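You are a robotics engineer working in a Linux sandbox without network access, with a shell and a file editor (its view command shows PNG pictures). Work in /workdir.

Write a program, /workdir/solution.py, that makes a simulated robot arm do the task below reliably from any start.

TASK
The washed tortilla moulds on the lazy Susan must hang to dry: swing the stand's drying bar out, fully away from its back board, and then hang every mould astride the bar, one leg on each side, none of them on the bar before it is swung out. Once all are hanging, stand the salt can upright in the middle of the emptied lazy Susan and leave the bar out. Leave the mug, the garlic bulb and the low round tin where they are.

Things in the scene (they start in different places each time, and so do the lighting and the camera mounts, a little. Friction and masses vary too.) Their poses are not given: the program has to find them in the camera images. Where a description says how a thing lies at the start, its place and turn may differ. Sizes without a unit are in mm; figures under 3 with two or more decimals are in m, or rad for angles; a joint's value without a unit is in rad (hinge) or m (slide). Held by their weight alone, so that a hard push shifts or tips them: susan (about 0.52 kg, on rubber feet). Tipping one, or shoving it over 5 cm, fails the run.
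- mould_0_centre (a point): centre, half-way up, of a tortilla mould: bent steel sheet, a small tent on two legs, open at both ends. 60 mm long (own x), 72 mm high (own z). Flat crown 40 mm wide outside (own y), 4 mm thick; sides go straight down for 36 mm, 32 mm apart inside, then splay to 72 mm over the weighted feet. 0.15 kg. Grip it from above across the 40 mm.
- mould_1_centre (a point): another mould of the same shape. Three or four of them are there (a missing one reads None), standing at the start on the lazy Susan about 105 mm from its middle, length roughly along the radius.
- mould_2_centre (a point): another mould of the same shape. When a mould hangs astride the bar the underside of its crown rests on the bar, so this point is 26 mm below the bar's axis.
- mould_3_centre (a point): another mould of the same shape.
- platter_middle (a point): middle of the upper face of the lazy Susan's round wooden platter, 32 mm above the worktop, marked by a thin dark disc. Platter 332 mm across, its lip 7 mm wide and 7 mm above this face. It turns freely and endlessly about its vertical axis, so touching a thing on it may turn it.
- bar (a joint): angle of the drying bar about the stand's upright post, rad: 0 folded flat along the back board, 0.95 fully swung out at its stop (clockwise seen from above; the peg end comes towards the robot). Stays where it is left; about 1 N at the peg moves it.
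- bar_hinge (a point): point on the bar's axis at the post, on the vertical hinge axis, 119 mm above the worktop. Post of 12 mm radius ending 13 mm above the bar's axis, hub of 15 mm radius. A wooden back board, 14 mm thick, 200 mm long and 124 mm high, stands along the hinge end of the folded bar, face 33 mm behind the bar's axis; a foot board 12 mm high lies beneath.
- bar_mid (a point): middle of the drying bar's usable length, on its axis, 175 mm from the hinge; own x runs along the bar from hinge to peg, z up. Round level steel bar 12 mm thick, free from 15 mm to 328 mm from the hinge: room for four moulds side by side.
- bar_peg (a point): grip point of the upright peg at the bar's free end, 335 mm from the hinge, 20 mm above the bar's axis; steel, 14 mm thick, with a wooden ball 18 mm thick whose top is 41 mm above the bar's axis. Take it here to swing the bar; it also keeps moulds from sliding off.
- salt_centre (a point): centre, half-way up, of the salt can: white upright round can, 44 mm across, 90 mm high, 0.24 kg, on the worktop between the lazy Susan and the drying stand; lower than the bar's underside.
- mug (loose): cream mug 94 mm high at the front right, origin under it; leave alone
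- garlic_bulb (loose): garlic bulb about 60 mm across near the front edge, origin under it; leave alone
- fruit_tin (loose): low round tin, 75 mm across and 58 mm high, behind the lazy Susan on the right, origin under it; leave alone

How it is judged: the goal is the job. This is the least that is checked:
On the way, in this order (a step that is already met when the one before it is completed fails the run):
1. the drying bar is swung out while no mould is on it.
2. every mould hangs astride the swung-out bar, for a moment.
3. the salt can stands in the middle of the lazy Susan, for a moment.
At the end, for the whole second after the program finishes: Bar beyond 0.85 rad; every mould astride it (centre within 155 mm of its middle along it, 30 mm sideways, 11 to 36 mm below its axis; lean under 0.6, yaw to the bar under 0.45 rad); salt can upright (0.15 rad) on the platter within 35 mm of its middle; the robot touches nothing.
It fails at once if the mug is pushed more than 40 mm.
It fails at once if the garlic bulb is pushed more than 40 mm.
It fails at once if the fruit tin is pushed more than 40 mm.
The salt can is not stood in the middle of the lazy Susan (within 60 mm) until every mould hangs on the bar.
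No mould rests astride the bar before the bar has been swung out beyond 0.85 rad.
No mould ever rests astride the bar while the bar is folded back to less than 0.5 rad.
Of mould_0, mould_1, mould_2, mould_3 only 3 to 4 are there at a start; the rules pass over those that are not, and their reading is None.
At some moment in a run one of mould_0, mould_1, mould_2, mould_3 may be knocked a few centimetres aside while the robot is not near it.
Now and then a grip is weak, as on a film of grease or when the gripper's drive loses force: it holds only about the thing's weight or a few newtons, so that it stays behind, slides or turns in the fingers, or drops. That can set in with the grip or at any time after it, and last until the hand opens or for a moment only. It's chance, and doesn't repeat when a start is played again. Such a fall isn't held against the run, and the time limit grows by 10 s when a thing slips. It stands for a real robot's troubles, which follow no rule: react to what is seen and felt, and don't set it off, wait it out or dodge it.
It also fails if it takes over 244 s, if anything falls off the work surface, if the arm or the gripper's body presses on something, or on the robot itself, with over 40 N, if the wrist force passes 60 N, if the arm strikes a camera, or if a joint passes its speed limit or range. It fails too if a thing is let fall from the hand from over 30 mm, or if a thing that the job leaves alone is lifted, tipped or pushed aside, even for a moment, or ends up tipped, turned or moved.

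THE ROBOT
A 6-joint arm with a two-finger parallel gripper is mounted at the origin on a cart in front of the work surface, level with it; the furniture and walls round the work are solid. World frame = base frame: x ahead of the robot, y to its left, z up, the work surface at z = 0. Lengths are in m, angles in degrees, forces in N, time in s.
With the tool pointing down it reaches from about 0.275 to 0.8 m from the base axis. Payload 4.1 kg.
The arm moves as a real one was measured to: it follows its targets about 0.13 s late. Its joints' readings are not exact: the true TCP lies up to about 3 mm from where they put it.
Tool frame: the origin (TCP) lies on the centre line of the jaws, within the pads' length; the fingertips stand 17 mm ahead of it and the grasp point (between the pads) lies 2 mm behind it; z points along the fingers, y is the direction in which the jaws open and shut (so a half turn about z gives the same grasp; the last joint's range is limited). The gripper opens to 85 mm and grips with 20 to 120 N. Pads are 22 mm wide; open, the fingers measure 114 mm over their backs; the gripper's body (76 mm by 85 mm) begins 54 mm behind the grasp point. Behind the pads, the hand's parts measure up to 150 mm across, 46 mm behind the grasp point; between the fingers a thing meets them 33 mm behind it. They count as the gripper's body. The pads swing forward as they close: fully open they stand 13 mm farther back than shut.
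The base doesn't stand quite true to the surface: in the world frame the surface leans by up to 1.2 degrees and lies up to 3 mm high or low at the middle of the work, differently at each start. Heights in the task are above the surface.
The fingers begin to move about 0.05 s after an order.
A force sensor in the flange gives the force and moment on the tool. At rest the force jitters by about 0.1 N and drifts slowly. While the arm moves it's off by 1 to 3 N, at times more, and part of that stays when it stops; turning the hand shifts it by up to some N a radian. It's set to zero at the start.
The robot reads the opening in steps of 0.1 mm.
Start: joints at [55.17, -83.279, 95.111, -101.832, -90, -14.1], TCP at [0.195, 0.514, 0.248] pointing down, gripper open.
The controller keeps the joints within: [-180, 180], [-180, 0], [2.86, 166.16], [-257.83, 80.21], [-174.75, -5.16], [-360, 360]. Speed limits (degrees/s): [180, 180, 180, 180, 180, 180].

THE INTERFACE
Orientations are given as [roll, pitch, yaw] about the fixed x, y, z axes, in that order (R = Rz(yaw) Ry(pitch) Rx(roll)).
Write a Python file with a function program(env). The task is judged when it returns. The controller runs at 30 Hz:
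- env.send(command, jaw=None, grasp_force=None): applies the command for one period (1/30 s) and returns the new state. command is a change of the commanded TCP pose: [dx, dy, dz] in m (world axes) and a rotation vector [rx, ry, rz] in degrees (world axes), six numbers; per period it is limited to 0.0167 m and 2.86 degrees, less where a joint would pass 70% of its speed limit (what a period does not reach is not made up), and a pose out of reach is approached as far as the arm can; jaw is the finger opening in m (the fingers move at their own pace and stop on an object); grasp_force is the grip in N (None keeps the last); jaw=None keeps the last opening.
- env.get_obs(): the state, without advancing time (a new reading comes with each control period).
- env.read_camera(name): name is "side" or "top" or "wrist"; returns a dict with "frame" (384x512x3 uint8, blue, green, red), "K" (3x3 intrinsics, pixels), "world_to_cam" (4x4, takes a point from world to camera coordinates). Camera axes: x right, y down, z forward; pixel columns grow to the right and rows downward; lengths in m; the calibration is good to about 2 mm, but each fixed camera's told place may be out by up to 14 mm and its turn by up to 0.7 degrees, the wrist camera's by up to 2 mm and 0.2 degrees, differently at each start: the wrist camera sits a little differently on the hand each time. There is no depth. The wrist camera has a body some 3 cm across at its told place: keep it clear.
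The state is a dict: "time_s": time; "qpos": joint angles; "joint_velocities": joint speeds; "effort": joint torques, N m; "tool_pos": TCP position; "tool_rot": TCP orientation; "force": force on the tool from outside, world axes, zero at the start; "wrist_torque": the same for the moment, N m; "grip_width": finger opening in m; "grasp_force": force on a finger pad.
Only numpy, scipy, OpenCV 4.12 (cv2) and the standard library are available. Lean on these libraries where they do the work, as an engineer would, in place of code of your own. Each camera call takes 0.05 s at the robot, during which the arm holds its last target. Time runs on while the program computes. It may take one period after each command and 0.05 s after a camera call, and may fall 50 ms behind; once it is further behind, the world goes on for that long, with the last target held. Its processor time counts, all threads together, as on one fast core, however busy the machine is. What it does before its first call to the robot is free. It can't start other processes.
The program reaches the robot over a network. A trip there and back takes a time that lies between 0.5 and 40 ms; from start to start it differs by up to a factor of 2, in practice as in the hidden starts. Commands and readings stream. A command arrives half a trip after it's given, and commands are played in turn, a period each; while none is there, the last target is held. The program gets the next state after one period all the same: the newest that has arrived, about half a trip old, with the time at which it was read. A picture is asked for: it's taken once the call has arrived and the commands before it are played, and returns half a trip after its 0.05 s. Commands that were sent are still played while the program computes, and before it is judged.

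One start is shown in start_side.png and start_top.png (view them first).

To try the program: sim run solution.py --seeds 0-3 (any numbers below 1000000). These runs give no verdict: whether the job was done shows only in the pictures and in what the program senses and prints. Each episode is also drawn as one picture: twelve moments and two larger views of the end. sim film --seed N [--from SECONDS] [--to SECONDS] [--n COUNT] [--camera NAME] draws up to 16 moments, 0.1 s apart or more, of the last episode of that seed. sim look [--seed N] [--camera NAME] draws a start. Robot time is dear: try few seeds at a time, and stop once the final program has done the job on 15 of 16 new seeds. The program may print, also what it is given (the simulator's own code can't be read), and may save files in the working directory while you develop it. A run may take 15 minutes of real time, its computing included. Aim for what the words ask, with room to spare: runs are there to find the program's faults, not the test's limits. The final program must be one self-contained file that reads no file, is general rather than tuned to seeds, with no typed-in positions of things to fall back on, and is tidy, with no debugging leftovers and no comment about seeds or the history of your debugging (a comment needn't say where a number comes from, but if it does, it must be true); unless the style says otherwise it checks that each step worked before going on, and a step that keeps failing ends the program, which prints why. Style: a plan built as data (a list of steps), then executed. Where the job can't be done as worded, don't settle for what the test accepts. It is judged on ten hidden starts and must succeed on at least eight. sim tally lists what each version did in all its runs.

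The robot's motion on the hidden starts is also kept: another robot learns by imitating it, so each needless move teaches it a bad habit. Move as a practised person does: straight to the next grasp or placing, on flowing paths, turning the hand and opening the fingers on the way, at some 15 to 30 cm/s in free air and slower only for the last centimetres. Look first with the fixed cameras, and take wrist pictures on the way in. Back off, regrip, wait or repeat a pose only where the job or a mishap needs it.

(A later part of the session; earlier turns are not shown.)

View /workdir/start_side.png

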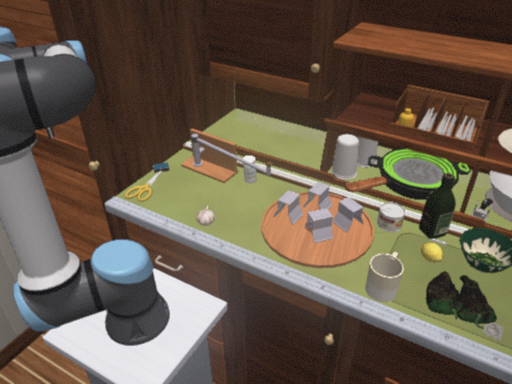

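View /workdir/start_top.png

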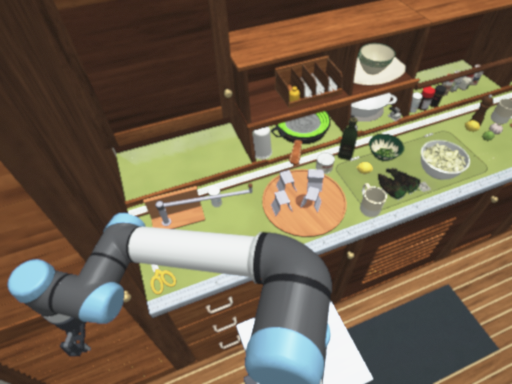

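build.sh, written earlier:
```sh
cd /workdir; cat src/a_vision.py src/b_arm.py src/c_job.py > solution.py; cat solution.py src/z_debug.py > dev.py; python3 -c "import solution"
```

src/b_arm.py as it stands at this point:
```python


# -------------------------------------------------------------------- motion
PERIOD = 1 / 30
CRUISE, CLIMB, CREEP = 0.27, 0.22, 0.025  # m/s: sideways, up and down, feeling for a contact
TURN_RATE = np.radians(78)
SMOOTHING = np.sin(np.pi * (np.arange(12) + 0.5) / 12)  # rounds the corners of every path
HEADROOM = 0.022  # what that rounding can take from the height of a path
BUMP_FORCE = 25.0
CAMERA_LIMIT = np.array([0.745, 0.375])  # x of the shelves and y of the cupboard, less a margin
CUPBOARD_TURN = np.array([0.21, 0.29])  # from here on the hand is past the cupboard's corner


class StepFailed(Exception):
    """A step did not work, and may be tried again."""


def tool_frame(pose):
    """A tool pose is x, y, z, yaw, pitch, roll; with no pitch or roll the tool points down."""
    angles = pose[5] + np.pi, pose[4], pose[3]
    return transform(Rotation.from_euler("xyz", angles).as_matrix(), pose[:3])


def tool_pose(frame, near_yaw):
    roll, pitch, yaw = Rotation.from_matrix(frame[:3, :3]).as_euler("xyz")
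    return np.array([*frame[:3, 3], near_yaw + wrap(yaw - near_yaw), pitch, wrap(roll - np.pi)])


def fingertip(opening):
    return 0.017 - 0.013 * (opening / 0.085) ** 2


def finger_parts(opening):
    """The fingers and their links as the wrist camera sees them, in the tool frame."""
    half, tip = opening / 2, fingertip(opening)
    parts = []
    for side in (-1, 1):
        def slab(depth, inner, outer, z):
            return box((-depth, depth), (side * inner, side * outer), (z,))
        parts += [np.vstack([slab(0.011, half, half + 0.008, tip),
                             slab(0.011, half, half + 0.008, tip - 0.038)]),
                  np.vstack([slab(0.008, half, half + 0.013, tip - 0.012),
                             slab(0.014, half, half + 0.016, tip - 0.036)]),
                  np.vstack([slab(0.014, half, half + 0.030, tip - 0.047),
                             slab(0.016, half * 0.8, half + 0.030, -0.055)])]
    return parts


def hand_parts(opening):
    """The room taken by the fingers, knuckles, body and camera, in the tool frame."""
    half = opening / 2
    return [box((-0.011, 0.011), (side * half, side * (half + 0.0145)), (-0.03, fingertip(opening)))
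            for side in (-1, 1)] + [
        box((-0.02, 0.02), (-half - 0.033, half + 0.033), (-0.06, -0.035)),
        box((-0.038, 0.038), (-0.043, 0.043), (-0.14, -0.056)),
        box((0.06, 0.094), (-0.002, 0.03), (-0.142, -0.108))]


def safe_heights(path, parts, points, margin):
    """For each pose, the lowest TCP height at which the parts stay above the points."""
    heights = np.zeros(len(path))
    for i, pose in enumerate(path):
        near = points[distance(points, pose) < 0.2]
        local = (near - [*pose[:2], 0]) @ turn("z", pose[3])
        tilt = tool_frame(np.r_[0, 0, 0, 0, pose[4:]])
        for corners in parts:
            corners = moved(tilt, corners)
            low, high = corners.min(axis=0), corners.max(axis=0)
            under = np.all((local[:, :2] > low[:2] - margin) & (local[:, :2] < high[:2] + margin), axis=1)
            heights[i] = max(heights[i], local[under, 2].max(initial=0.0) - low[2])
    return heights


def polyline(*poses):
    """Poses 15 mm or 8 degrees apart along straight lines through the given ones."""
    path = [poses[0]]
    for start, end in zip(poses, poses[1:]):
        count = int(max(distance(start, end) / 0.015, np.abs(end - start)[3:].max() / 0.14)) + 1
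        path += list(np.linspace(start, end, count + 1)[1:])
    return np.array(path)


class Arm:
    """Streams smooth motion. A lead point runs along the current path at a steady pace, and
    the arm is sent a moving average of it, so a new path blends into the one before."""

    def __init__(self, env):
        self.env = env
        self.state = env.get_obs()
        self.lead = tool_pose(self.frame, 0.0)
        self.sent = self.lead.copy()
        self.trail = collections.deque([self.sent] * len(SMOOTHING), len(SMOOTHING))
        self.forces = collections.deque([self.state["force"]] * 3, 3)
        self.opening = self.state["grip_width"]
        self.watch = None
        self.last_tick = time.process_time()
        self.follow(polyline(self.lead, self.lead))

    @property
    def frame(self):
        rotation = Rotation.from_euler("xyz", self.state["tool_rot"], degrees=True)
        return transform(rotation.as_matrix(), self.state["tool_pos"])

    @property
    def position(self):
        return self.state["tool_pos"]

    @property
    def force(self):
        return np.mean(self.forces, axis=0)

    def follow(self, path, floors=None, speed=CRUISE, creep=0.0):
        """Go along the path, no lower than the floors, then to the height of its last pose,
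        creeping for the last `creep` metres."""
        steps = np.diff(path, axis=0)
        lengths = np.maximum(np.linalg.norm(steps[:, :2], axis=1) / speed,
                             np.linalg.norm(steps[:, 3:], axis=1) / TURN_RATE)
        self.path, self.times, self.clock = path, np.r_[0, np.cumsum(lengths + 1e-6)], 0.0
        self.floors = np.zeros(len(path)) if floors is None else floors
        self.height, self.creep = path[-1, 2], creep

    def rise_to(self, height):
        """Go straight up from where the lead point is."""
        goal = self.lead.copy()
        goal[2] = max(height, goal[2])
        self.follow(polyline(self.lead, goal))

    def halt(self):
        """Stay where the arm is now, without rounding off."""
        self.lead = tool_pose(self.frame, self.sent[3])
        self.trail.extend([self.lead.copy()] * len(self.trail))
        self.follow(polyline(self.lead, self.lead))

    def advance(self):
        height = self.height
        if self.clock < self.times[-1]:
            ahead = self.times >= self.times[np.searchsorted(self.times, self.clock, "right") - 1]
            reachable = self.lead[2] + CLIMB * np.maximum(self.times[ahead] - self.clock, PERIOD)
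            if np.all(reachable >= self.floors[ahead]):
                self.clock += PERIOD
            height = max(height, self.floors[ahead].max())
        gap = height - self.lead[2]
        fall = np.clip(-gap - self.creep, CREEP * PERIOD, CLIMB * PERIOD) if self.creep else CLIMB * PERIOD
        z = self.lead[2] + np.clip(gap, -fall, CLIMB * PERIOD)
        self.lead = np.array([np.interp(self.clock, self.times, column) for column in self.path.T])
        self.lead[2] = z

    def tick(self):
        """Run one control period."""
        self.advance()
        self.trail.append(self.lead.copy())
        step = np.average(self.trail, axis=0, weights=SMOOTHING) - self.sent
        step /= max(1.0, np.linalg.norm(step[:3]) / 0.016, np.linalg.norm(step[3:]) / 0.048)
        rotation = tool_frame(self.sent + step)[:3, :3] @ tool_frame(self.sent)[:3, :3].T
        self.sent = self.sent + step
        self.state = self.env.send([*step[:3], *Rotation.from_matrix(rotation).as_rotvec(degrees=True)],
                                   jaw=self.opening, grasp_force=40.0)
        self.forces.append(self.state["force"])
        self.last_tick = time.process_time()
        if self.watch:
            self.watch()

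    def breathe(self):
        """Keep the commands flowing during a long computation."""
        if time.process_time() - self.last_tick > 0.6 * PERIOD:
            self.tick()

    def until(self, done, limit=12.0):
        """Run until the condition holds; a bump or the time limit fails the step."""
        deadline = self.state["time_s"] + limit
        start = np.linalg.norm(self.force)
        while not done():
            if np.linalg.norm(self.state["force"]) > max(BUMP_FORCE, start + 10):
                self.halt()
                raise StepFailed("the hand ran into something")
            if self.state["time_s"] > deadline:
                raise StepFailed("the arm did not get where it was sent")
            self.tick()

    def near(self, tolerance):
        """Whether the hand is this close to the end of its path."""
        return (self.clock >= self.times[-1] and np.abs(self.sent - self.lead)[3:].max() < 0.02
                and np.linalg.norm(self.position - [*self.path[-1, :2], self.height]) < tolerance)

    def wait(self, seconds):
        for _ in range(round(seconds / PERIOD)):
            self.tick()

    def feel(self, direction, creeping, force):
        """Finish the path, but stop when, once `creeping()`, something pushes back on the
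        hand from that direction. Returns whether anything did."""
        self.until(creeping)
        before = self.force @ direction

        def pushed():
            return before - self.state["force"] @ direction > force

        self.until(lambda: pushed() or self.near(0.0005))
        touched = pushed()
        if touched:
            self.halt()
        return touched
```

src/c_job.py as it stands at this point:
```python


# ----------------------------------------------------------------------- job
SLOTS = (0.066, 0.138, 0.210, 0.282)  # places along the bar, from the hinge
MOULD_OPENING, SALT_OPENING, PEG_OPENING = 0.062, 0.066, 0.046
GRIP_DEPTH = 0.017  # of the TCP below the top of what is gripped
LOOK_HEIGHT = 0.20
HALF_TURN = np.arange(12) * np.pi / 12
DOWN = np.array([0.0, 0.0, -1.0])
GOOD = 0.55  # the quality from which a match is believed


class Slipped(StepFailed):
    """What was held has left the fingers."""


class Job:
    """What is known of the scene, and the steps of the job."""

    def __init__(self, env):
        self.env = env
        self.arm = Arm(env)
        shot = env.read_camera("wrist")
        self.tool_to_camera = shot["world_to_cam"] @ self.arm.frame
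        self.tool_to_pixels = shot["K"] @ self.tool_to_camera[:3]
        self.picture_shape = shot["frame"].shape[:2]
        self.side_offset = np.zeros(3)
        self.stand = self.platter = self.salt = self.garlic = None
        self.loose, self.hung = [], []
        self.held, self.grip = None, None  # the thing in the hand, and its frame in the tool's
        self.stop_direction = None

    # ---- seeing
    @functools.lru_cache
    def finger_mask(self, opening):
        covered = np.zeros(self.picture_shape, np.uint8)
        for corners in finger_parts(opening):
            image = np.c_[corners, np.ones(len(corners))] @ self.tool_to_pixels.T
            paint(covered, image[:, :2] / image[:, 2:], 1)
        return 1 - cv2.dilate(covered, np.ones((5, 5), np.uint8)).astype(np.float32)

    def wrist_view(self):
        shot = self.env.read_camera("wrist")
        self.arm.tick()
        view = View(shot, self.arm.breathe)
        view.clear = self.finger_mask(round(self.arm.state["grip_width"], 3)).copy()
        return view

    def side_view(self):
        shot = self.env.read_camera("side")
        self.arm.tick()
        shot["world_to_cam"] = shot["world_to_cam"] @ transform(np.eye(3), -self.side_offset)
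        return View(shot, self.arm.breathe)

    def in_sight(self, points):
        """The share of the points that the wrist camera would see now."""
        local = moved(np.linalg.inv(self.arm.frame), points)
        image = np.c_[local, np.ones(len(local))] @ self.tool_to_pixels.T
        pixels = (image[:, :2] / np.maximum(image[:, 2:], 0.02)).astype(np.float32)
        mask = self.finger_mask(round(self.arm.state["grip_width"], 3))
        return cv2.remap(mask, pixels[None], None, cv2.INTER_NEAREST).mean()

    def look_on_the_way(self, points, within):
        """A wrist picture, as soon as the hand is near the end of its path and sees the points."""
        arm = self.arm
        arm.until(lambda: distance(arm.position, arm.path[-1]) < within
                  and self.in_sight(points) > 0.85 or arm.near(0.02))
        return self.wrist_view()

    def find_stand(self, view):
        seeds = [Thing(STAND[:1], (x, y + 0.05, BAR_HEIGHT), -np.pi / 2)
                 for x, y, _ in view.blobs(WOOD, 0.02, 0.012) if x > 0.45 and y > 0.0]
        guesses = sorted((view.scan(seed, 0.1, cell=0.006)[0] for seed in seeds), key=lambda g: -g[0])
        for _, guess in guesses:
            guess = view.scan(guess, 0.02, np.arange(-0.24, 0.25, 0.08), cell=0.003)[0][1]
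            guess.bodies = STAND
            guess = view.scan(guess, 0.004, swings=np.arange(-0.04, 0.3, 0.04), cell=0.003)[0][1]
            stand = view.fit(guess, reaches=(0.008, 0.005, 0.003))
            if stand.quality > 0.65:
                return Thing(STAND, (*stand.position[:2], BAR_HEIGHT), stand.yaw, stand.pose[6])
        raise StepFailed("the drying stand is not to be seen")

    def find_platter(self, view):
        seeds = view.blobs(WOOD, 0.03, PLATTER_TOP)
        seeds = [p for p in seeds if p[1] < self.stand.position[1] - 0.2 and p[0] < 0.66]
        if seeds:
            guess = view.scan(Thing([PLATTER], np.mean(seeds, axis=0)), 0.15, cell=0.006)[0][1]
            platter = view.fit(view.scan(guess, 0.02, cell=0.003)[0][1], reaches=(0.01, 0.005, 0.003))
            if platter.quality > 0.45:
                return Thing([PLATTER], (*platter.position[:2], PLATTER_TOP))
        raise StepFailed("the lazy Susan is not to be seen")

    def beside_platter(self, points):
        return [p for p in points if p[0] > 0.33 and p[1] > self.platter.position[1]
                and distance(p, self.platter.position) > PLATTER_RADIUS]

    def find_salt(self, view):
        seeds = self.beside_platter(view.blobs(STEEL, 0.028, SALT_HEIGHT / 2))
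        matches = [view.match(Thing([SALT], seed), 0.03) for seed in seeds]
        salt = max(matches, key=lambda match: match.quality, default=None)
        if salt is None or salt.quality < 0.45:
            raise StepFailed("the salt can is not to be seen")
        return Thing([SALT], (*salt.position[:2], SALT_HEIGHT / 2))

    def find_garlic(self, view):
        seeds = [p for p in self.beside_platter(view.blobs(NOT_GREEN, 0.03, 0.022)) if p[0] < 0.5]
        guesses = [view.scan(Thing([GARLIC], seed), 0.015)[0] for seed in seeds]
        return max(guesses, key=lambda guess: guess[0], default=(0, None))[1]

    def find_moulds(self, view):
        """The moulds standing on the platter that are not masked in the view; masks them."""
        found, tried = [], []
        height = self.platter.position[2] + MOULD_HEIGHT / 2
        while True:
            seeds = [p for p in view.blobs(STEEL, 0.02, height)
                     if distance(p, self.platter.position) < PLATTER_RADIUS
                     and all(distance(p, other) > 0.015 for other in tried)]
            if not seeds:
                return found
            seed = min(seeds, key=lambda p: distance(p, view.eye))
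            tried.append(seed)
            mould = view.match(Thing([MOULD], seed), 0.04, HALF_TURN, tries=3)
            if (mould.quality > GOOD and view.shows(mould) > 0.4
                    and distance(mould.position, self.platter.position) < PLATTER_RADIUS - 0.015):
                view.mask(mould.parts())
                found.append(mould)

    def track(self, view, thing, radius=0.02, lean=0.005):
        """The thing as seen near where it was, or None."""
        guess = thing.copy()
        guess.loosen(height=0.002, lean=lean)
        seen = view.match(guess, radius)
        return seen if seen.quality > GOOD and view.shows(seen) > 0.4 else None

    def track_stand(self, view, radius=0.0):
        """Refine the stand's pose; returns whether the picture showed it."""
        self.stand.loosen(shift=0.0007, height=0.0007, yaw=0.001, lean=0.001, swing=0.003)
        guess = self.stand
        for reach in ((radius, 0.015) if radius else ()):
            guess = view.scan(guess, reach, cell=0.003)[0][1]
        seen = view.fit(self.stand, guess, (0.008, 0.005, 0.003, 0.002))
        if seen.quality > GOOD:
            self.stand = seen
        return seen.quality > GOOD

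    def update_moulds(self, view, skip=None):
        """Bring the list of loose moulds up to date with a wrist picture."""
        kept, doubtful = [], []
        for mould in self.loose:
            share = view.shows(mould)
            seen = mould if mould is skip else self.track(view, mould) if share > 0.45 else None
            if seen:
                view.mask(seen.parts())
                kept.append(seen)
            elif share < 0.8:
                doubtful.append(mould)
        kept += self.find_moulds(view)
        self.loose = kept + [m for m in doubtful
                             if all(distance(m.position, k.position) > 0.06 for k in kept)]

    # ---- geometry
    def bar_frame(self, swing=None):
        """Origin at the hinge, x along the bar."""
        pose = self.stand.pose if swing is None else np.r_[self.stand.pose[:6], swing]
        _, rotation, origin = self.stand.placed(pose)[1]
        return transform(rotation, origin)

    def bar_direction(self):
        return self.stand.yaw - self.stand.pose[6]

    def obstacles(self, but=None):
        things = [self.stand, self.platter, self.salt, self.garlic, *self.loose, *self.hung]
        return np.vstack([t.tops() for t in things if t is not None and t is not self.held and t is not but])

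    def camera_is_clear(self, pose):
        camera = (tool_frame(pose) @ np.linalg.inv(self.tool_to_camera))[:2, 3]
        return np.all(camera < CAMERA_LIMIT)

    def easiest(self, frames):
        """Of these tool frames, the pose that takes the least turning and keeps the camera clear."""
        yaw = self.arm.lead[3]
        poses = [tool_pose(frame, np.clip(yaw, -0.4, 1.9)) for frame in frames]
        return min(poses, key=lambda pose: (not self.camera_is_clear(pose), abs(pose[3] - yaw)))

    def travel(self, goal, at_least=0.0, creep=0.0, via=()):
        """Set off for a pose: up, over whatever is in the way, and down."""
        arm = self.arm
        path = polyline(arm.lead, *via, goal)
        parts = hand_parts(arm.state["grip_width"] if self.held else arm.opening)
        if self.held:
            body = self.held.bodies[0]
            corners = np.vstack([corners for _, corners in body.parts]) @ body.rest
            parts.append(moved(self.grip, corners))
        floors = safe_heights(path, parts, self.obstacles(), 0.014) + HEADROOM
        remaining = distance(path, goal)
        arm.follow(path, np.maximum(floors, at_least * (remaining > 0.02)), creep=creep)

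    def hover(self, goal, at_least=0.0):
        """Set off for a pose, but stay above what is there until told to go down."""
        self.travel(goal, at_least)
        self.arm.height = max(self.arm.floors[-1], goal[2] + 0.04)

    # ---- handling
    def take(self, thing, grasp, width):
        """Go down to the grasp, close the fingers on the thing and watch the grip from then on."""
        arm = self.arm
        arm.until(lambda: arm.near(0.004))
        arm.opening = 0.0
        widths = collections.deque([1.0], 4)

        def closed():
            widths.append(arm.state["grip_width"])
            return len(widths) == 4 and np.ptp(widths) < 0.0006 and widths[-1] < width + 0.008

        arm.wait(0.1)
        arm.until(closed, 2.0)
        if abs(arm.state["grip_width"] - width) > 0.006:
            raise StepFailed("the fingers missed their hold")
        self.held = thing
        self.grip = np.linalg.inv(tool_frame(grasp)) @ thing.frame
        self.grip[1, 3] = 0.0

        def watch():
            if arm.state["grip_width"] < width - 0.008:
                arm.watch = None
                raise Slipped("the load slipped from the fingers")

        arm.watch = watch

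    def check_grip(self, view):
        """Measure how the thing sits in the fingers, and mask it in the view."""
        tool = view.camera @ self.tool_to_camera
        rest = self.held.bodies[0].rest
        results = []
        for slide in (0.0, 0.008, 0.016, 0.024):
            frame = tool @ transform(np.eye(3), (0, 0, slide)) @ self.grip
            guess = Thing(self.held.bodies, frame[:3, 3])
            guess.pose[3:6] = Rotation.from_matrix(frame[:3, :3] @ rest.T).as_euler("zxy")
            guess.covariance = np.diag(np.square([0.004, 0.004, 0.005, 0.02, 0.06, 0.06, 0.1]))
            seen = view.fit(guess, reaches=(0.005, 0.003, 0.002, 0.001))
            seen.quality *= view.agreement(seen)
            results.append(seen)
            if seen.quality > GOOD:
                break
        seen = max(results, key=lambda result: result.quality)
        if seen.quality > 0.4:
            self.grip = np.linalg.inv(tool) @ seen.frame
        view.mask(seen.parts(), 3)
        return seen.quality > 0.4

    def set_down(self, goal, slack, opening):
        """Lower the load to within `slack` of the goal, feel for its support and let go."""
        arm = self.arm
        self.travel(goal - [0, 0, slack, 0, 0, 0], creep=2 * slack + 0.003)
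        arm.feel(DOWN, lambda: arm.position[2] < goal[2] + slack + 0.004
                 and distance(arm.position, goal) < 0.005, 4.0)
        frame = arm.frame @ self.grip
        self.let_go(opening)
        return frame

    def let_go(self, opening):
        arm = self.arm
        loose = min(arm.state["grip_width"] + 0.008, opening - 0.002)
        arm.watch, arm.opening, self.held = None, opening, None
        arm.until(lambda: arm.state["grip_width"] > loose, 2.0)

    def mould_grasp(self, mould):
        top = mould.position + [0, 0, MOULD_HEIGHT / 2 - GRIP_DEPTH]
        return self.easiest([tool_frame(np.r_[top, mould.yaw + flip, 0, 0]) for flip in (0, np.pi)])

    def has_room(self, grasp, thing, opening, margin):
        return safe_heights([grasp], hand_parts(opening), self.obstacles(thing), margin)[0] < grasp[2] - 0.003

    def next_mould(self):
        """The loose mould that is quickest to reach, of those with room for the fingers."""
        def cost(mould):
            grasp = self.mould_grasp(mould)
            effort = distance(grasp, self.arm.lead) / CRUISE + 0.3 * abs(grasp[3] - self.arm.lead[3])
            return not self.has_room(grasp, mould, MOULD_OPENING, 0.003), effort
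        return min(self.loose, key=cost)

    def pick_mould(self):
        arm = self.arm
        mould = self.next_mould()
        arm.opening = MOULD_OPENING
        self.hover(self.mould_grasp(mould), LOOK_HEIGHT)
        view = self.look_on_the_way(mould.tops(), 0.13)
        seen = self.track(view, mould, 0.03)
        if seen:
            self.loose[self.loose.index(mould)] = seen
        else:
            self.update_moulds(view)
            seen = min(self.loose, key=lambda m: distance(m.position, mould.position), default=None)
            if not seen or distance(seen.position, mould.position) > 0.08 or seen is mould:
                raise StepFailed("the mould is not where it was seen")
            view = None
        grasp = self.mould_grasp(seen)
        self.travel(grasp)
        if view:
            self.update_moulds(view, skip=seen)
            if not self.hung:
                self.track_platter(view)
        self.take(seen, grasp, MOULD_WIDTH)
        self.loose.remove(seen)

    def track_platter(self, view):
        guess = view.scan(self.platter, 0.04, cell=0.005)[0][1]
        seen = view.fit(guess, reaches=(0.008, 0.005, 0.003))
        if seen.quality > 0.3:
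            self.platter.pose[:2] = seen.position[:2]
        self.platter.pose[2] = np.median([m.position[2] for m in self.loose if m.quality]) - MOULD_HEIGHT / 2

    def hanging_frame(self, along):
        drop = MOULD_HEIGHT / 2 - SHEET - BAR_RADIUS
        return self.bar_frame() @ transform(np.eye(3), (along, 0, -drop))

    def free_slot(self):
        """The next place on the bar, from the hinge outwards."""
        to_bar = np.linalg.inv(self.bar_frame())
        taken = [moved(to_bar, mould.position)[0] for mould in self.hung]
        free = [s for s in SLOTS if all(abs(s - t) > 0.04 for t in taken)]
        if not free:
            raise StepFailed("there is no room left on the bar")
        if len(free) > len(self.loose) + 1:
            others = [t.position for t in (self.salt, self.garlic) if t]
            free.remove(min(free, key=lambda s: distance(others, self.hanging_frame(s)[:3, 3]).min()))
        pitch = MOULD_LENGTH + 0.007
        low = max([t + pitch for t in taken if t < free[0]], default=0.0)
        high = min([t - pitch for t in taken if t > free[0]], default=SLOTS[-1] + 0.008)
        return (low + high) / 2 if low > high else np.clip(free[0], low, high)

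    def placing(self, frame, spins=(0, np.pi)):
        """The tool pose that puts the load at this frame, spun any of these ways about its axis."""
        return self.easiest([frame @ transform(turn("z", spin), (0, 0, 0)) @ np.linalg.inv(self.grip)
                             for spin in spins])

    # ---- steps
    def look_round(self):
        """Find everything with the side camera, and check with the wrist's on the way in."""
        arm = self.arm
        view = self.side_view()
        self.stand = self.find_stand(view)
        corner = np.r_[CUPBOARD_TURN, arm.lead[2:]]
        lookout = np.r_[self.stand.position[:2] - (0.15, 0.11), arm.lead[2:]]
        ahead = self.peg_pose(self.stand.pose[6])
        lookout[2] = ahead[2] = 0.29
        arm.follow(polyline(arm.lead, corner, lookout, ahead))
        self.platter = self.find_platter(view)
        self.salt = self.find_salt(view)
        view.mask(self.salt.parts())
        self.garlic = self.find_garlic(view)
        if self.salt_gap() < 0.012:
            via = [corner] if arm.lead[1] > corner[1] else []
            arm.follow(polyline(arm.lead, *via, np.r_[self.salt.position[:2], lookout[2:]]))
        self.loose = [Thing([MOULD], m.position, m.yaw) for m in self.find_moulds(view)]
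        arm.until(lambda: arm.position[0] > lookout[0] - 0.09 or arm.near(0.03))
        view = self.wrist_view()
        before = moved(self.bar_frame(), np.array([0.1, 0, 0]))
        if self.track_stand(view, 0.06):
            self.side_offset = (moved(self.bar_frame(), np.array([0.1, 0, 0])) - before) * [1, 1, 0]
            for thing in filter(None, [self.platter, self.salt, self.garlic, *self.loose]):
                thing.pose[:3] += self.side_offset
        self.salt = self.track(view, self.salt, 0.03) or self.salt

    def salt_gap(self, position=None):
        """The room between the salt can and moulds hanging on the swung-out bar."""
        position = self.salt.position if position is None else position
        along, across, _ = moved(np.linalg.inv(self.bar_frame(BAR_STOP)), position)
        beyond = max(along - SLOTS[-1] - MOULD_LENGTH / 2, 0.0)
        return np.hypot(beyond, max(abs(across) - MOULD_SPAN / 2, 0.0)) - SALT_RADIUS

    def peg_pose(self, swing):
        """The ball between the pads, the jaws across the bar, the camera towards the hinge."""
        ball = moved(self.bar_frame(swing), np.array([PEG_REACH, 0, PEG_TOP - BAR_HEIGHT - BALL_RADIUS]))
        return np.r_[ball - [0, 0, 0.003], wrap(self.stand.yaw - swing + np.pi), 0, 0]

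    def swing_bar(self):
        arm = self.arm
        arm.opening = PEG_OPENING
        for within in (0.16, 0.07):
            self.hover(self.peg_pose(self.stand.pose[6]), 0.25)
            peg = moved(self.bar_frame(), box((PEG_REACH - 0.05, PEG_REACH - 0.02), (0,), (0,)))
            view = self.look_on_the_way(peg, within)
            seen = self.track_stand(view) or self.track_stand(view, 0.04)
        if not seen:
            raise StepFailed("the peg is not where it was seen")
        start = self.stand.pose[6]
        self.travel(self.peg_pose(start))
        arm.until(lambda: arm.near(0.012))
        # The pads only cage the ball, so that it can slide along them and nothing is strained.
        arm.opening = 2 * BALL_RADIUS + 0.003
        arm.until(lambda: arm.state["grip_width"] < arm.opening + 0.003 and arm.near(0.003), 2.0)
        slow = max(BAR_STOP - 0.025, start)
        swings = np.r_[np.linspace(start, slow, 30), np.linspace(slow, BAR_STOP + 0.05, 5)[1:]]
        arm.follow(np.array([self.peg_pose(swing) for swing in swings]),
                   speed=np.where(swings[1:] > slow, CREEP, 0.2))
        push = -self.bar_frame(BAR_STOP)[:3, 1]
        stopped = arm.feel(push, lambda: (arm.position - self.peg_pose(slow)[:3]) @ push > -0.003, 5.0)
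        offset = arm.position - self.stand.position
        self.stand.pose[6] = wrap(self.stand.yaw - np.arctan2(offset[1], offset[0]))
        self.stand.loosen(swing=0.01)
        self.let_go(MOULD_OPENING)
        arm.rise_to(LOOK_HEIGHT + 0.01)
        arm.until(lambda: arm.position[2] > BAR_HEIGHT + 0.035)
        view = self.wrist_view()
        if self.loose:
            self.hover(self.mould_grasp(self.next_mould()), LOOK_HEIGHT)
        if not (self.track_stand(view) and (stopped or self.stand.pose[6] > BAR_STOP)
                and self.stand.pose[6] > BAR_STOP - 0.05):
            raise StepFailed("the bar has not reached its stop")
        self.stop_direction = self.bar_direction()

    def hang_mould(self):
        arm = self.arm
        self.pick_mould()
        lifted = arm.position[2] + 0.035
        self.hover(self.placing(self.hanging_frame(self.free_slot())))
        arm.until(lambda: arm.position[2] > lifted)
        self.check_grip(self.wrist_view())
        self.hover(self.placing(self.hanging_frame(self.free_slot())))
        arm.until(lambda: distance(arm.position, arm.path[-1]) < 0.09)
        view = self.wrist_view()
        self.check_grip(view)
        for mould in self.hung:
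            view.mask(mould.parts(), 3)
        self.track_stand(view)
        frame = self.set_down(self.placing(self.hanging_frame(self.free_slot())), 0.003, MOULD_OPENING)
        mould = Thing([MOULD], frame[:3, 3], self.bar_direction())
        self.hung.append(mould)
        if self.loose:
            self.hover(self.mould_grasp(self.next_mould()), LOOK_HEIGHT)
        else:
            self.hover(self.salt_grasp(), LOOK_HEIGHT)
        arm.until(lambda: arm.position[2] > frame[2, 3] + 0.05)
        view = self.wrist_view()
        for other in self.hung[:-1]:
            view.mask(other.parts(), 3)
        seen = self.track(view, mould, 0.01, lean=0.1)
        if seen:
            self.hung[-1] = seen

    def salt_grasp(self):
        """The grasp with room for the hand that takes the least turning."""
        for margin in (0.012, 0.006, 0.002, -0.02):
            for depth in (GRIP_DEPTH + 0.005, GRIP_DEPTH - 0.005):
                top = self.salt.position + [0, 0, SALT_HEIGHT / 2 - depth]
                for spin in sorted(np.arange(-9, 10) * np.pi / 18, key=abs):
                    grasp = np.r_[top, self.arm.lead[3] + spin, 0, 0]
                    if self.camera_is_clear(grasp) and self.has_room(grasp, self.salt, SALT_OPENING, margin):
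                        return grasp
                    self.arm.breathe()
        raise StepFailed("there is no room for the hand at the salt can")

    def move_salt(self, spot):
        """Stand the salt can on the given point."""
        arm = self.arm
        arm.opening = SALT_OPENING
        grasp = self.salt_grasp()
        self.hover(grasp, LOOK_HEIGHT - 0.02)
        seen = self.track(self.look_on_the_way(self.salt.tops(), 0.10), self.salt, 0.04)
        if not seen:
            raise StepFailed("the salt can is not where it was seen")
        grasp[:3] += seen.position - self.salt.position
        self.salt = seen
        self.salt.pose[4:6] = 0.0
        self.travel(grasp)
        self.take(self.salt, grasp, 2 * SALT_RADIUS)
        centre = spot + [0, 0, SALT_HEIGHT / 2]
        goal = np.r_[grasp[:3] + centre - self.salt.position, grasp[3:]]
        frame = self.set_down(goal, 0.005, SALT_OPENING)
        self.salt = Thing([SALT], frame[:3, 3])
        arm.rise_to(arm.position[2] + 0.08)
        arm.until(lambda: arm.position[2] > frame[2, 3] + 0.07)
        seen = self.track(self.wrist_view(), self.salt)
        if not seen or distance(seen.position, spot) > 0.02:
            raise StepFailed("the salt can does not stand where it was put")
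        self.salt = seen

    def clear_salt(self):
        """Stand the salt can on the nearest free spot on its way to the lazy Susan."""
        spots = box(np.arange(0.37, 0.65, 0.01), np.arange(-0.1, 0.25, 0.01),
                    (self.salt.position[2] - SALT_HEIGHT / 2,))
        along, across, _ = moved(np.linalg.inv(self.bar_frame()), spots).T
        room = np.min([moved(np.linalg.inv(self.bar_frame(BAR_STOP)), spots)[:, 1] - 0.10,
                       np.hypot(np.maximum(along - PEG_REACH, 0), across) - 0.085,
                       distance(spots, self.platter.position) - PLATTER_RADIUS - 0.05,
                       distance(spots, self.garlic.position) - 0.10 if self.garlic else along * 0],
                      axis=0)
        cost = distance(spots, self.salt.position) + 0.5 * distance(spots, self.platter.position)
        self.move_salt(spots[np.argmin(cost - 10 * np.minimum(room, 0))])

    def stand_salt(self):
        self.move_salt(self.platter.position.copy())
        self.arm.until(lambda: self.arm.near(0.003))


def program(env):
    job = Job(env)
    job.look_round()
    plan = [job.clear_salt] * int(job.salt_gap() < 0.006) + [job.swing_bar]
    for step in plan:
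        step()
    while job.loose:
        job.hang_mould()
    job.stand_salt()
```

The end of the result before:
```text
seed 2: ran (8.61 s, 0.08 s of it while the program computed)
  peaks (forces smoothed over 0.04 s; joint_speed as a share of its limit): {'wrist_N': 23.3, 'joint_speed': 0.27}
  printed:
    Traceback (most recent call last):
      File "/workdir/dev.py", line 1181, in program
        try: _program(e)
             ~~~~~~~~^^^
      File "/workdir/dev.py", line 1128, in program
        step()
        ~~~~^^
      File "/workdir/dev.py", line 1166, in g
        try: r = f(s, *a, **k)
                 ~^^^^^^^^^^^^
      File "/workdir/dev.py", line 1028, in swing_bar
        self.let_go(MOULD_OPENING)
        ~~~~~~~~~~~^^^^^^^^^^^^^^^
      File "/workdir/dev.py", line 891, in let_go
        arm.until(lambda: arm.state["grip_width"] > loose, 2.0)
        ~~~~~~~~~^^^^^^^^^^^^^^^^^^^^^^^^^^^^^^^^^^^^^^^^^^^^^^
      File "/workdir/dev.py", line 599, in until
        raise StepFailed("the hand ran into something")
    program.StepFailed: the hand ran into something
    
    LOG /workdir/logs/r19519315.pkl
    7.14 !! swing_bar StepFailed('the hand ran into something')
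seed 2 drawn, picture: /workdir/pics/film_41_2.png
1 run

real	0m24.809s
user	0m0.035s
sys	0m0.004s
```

```bash
cd /workdir; f=logs/r19519315.pkl; python3 show.py $f; python3 show.py $f t 6.0 8; python3 show.py $f 'range(8)'; python3 show.py $f p; wc -l solution.py
```

View /tmp/a.png

```text
0.49 find_stand #1 stand[ 0.6692  0.345   0.119  -1.5502  0.      0.      0.0513] q0.00 
0.53 find_platter #1 platter[ 0.4758 -0.2815  0.032   0.      0.      0.      0.    ] q0.00 
0.62 find_salt #1 salt[0.5109 0.0803 0.045  0.     0.     0.     0.    ] q0.00 
0.66 find_garlic #1 other[0.3973 0.0846 0.022  0.     0.     0.     0.    ] q0.00 
1.12 find_moulds #1 [mould[ 0.4221 -0.3304  0.068   1.6486  0.0005 -0.0011  0.    ] q0.87, mould[ 0.455  -0.189   0.0684  2.3945  0.0012 -0.001   0.    ] q0.83, mould[ 0.5329 -0.3617  0.068   0.2892  0.0015 -0.0019  0.    ] q0.74, mould[ 0.5699 -0.2436  0.0678  0.2618  0.003   0.0008  0.    ] q0.65] 
2.67 track_stand #2 True stand[ 0.6444  0.3149  0.1169 -1.5316 -0.0044  0.0009  0.0783] q0.87
2.67 track #2 None 
2.67 look_round #2 None (array([-0.0256, -0.0301, -0.    ]), np.float64(0.05332680455864779))
2.67 >> swing_bar
3.79 track_stand #3 True stand[ 0.6427  0.3152  0.1194 -1.531  -0.002  -0.0024  0.0793] q0.73
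3.94 track_stand #4 True stand[ 0.6423  0.3144  0.1203 -1.5296 -0.0004 -0.0024  0.0786] q0.90
7.08 feel #4 True (array([0., 0., 0.]), array([  8.6457, -11.3982,  -3.1613]))
7.14 !! swing_bar StepFailed('the hand ran into something')
6.008 [0.4307 0.0552 0.1487] [0.4536 0.0386 0.149 ] [-0.1 -2.4 -0.7] 0.021 0.021 0.5
6.042 [0.4256 0.0595 0.1487] [0.4481 0.0424 0.1489] [-0.8 -0.6  0.9] 0.021 0.021 0.5
6.075 [0.4206 0.0639 0.1487] [0.4428 0.0463 0.149 ] [-1.4 -2.   1.9] 0.021 0.021 0.5
6.108 [0.4157 0.0683 0.1487] [0.4375 0.0504 0.1489] [ 0.1 -2.4  0.4] 0.021 0.021 0.5
6.142 [0.4108 0.0729 0.1487] [0.4323 0.0545 0.1489] [-0.2 -2.3 -0.2] 0.021 0.021 0.5
6.175 [0.4061 0.0775 0.1487] [0.4271 0.0588 0.1489] [ 0.5 -1.2  0.7] 0.021 0.021 0.5
6.208 [0.4015 0.082  0.1487] [0.4221 0.0631 0.1489] [-0.6 -2.  -0.3] 0.021 0.021 0.5
6.242 [0.3974 0.0864 0.1487] [0.4171 0.0675 0.1489] [-0.7 -3.3 -0.2] 0.021 0.021 0.5
6.275 [0.3936 0.0904 0.1487] [0.4123 0.072  0.1489] [ 0.1 -4.9 -0.1] 0.021 0.021 0.5
6.308 [0.3903 0.094  0.1487] [0.4076 0.0765 0.1489] [-0.2 -1.2 -0.4] 0.021 0.021 0.5
6.342 [0.3875 0.0971 0.1487] [0.4032 0.0809 0.1489] [-0.9 -0.1  0. ] 0.021 0.021 0.4
6.375 [0.3853 0.0997 0.1487] [0.3991 0.0851 0.1489] [-0.7 -0.4  0.1] 0.021 0.021 0.4
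6.408 [0.3835 0.1017 0.1487] [0.3954 0.089  0.1489] [-0.9 -2.  -0.1] 0.021 0.021 0.4
6.442 [0.3822 0.1032 0.1487] [0.3921 0.0925 0.1489] [ 0.2 -0.8  1.2] 0.021 0.021 0.4
6.475 [0.3813 0.1043 0.1487] [0.3893 0.0955 0.1489] [ 0.6 -0.4  0.9] 0.021 0.021 0.4
6.508 [0.3806 0.1052 0.1487] [0.3869 0.0981 0.1489] [ 0.  -1.6  1.4] 0.021 0.021 0.4
6.542 [0.3801 0.1059 0.1487] [0.3851 0.1003 0.1489] [ 1.9 -1.2  0.8] 0.021 0.021 0.4
6.575 [0.3795 0.1065 0.1487] [0.3835 0.102  0.1489] [ 1.  -1.2 -1. ] 0.021 0.021 0.4
6.608 [0.379  0.1072 0.1487] [0.3824 0.1033 0.1489] [ 0.1 -1.3 -0.8] 0.021 0.021 0.4
6.642 [0.3785 0.1078 0.1487] [0.3815 0.1044 0.1489] [-0.2 -1.1  0.2] 0.021 0.021 0.4
6.675 [0.378  0.1085 0.1487] [0.3807 0.1054 0.1489] [ 0.5 -1.6 -0.4] 0.021 0.021 0.4
6.708 [0.3775 0.1092 0.1487] [0.38   0.1062 0.1489] [ 1.9 -1.6 -0.6] 0.021 0.021 0.4
6.742 [0.377  0.1098 0.1487] [0.3794 0.1069 0.1489] [ 1.9 -1.2  0.4] 0.021 0.021 0.4
6.775 [0.3765 0.1105 0.1487] [0.3788 0.1076 0.1488] [ 1.2 -1.2  0.2] 0.021 0.021 0.4
6.808 [0.376  0.1111 0.1487] [0.3783 0.1083 0.1488] [ 2.  -1.7  1.5] 0.021 0.021 0.4
6.842 [0.3755 0.1118 0.1487] [0.3778 0.1089 0.1488] [ 1.2 -1.5  1.1] 0.021 0.021 0.4
6.875 [0.375  0.1125 0.1487] [0.3772 0.1096 0.1488] [ 1.  -1.7  2. ] 0.021 0.021 0.4
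6.908 [0.3745 0.1131 0.1487] [0.3767 0.1103 0.1488] [-0.2 -1.3  0.8] 0.021 0.021 0.4
6.942 [0.374  0.1138 0.1487] [0.3762 0.1109 0.1488] [ 0.5 -1.1  1. ] 0.021 0.021 0.4
6.975 [0.3735 0.1145 0.1487] [0.3757 0.1116 0.1488] [-0.1 -2.2  0.8] 0.021 0.021 0.4
7.008 [0.373  0.1151 0.1487] [0.3752 0.1123 0.1488] [ 0.7 -2.2  1.3] 0.021 0.021 0.4
7.042 [0.3725 0.1158 0.1487] [0.3747 0.1129 0.1488] [ 3.2 -5.4  0.8] 0.021 0.021 2.9
7.075 [0.372  0.1165 0.1487] [0.3745 0.1132 0.149 ] [  8.6 -11.4  -3.2] 0.021 0.021 6.7
7.108 [0.3745 0.1132 0.149 ] [0.3743 0.1135 0.1491] [ 14.  -16.6  -6.2] 0.062 0.021 10.4
7.142 [0.3745 0.1132 0.149 ] [0.3741 0.1137 0.1492] [ 19.4 -19.8 -10. ] 0.062 0.021 13.5
1131 solution.py
```

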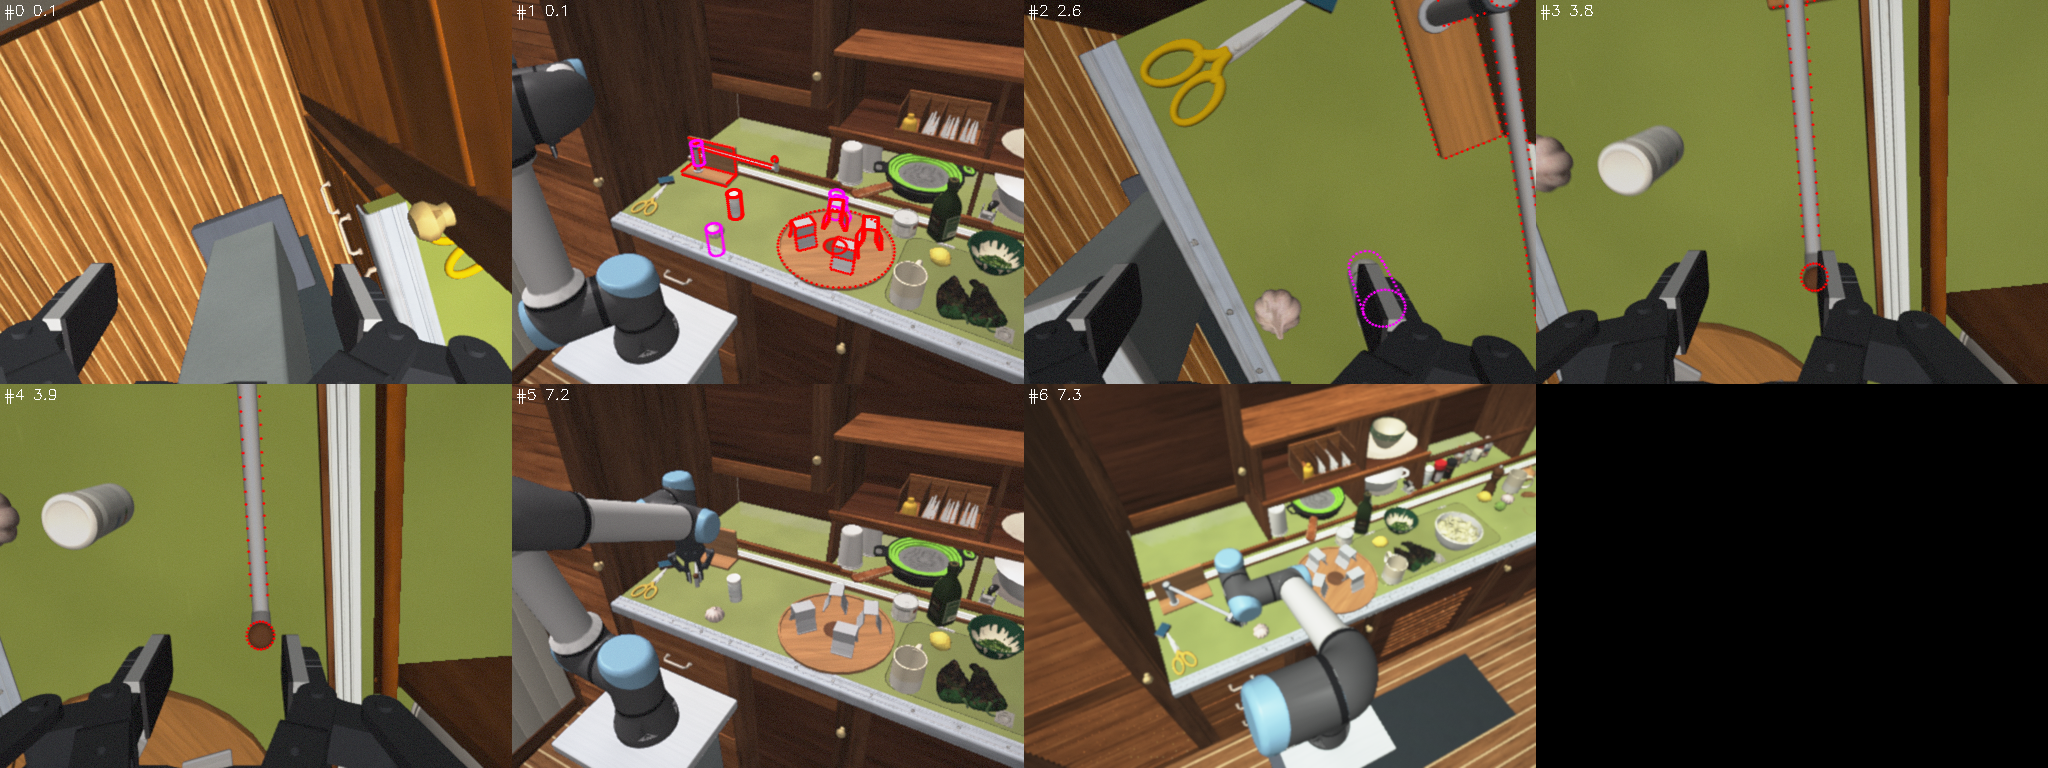

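```bash
cd /workdir; python3 - <<'E'
s=open('src/b_arm.py').read()
s=s.replace("0.27, 0.22, 0.025","0.27, 0.22, 0.016").replace("BUMP_FORCE = 25.0","BUMP_FORCE = 32.0")
s=s.replace('''    def halt(self):
        """Stay where the arm is now, without rounding off."""
        self.lead = tool_pose(self.frame, self.sent[3])
''','''    def halt(self, give=0.0):
        """Stay where the arm is now, shifted by `give`, without rounding off."""
        self.lead = tool_pose(self.frame, self.sent[3])
        self.lead[:3] += give
''').replace("""        if touched:
            self.halt()""","""        if touched:
            self.halt(-0.0005 * direction)""")
open('src/b_arm.py','w').write(s)
s=open('src/c_job.py').read()
s=s.replace("BAR_STOP - 0.025, start","BAR_STOP - 0.012, start").replace("@ push > -0.003, 5.0)","@ push > -0.004, 4.0)")
s=s.replace("if self.salt_gap() < 0.012:","if self.salt_gap() < 0.02:")
s=s.replace("""        self.salt = self.track(view, self.salt, 0.03) or self.salt
""","""        if self.salt_gap() < 0.02:
            arm.follow(polyline(arm.lead, np.r_[self.salt.position[:2], LOOK_HEIGHT + 0.03, arm.lead[3:]]))
            view = self.look_on_the_way(self.salt.tops(), 0.15)
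            self.track_stand(view)
            self.salt = self.track(view, self.salt, 0.03) or self.salt
""")
s=s.replace("""        self.travel(self.peg_pose(start))
""","""        self.travel(self.peg_pose(start))
""").replace("""            seen = self.track_stand(view) or self.track_stand(view, 0.04)
""","""            seen = self.track_stand(view) or self.track_stand(view, 0.04)
            if view.shows(self.salt) > 0.8:
                self.salt = self.track(view, self.salt) or self.salt
""").replace("for within in (0.16, 0.07):","for within in (0.18, 0.06):").replace("box((PEG_REACH - 0.05, PEG_REACH - 0.02), (0,), (0,))","box((PEG_REACH - within,), (-0.01, 0.01), (0,))")
open('src/c_job.py','w').write(s)
E
sh build.sh; wc -l src/*; time sim run dev.py --seeds 2
```

```text
  424 src/a_vision.py
  203 src/b_arm.py
  511 src/c_job.py
   57 src/z_debug.py
 1195 total
seed 2: ran (36.48 s, 0.22 s of it while the program computed)
  peaks (forces smoothed over 0.04 s; joint_speed as a share of its limit): {'wrist_N': 53.21, 'joint_speed': 0.39}
  printed:
    Traceback (most recent call last):
      File "/workdir/dev.py", line 1188, in program
        try: _program(e)
             ~~~~~~~~^^^
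      File "/workdir/dev.py", line 1137, in program
        job.hang_mould()
        ~~~~~~~~~~~~~~^^
      File "/workdir/dev.py", line 1173, in g
        try: r = f(s, *a, **k)
                 ~^^^^^^^^^^^^
      File "/workdir/dev.py", line 1060, in hang_mould
        frame = self.set_down(self.placing(self.hanging_frame(self.free_slot())), 0.003, MOULD_OPENING)
      File "/workdir/dev.py", line 1173, in g
        try: r = f(s, *a, **k)
                 ~^^^^^^^^^^^^
      File "/workdir/dev.py", line 885, in set_down
        self.let_go(opening)
        ~~~~~~~~~~~^^^^^^^^^
      File "/workdir/dev.py", line 892, in let_go
        arm.until(lambda: arm.state["grip_width"] > loose, 2.0)
        ~~~~~~~~~^^^^^^^^^^^^^^^^^^^^^^^^^^^^^^^^^^^^^^^^^^^^^^
      File "/workdir/dev.py", line 600, in until
        raise StepFailed("the hand ran into something")
    program.StepFailed: the hand ran into something
    
    LOG /workdir/logs/r19649305.pkl
    34.97 !! set_down StepFailed('the hand ran into something')
    34.97 !! hang_mould StepFailed('the hand ran into something')
seed 2 drawn, picture: /workdir/pics/film_42_2.png
1 run

real	1m38.443s
user	0m0.043s
sys	0m0.000s
```

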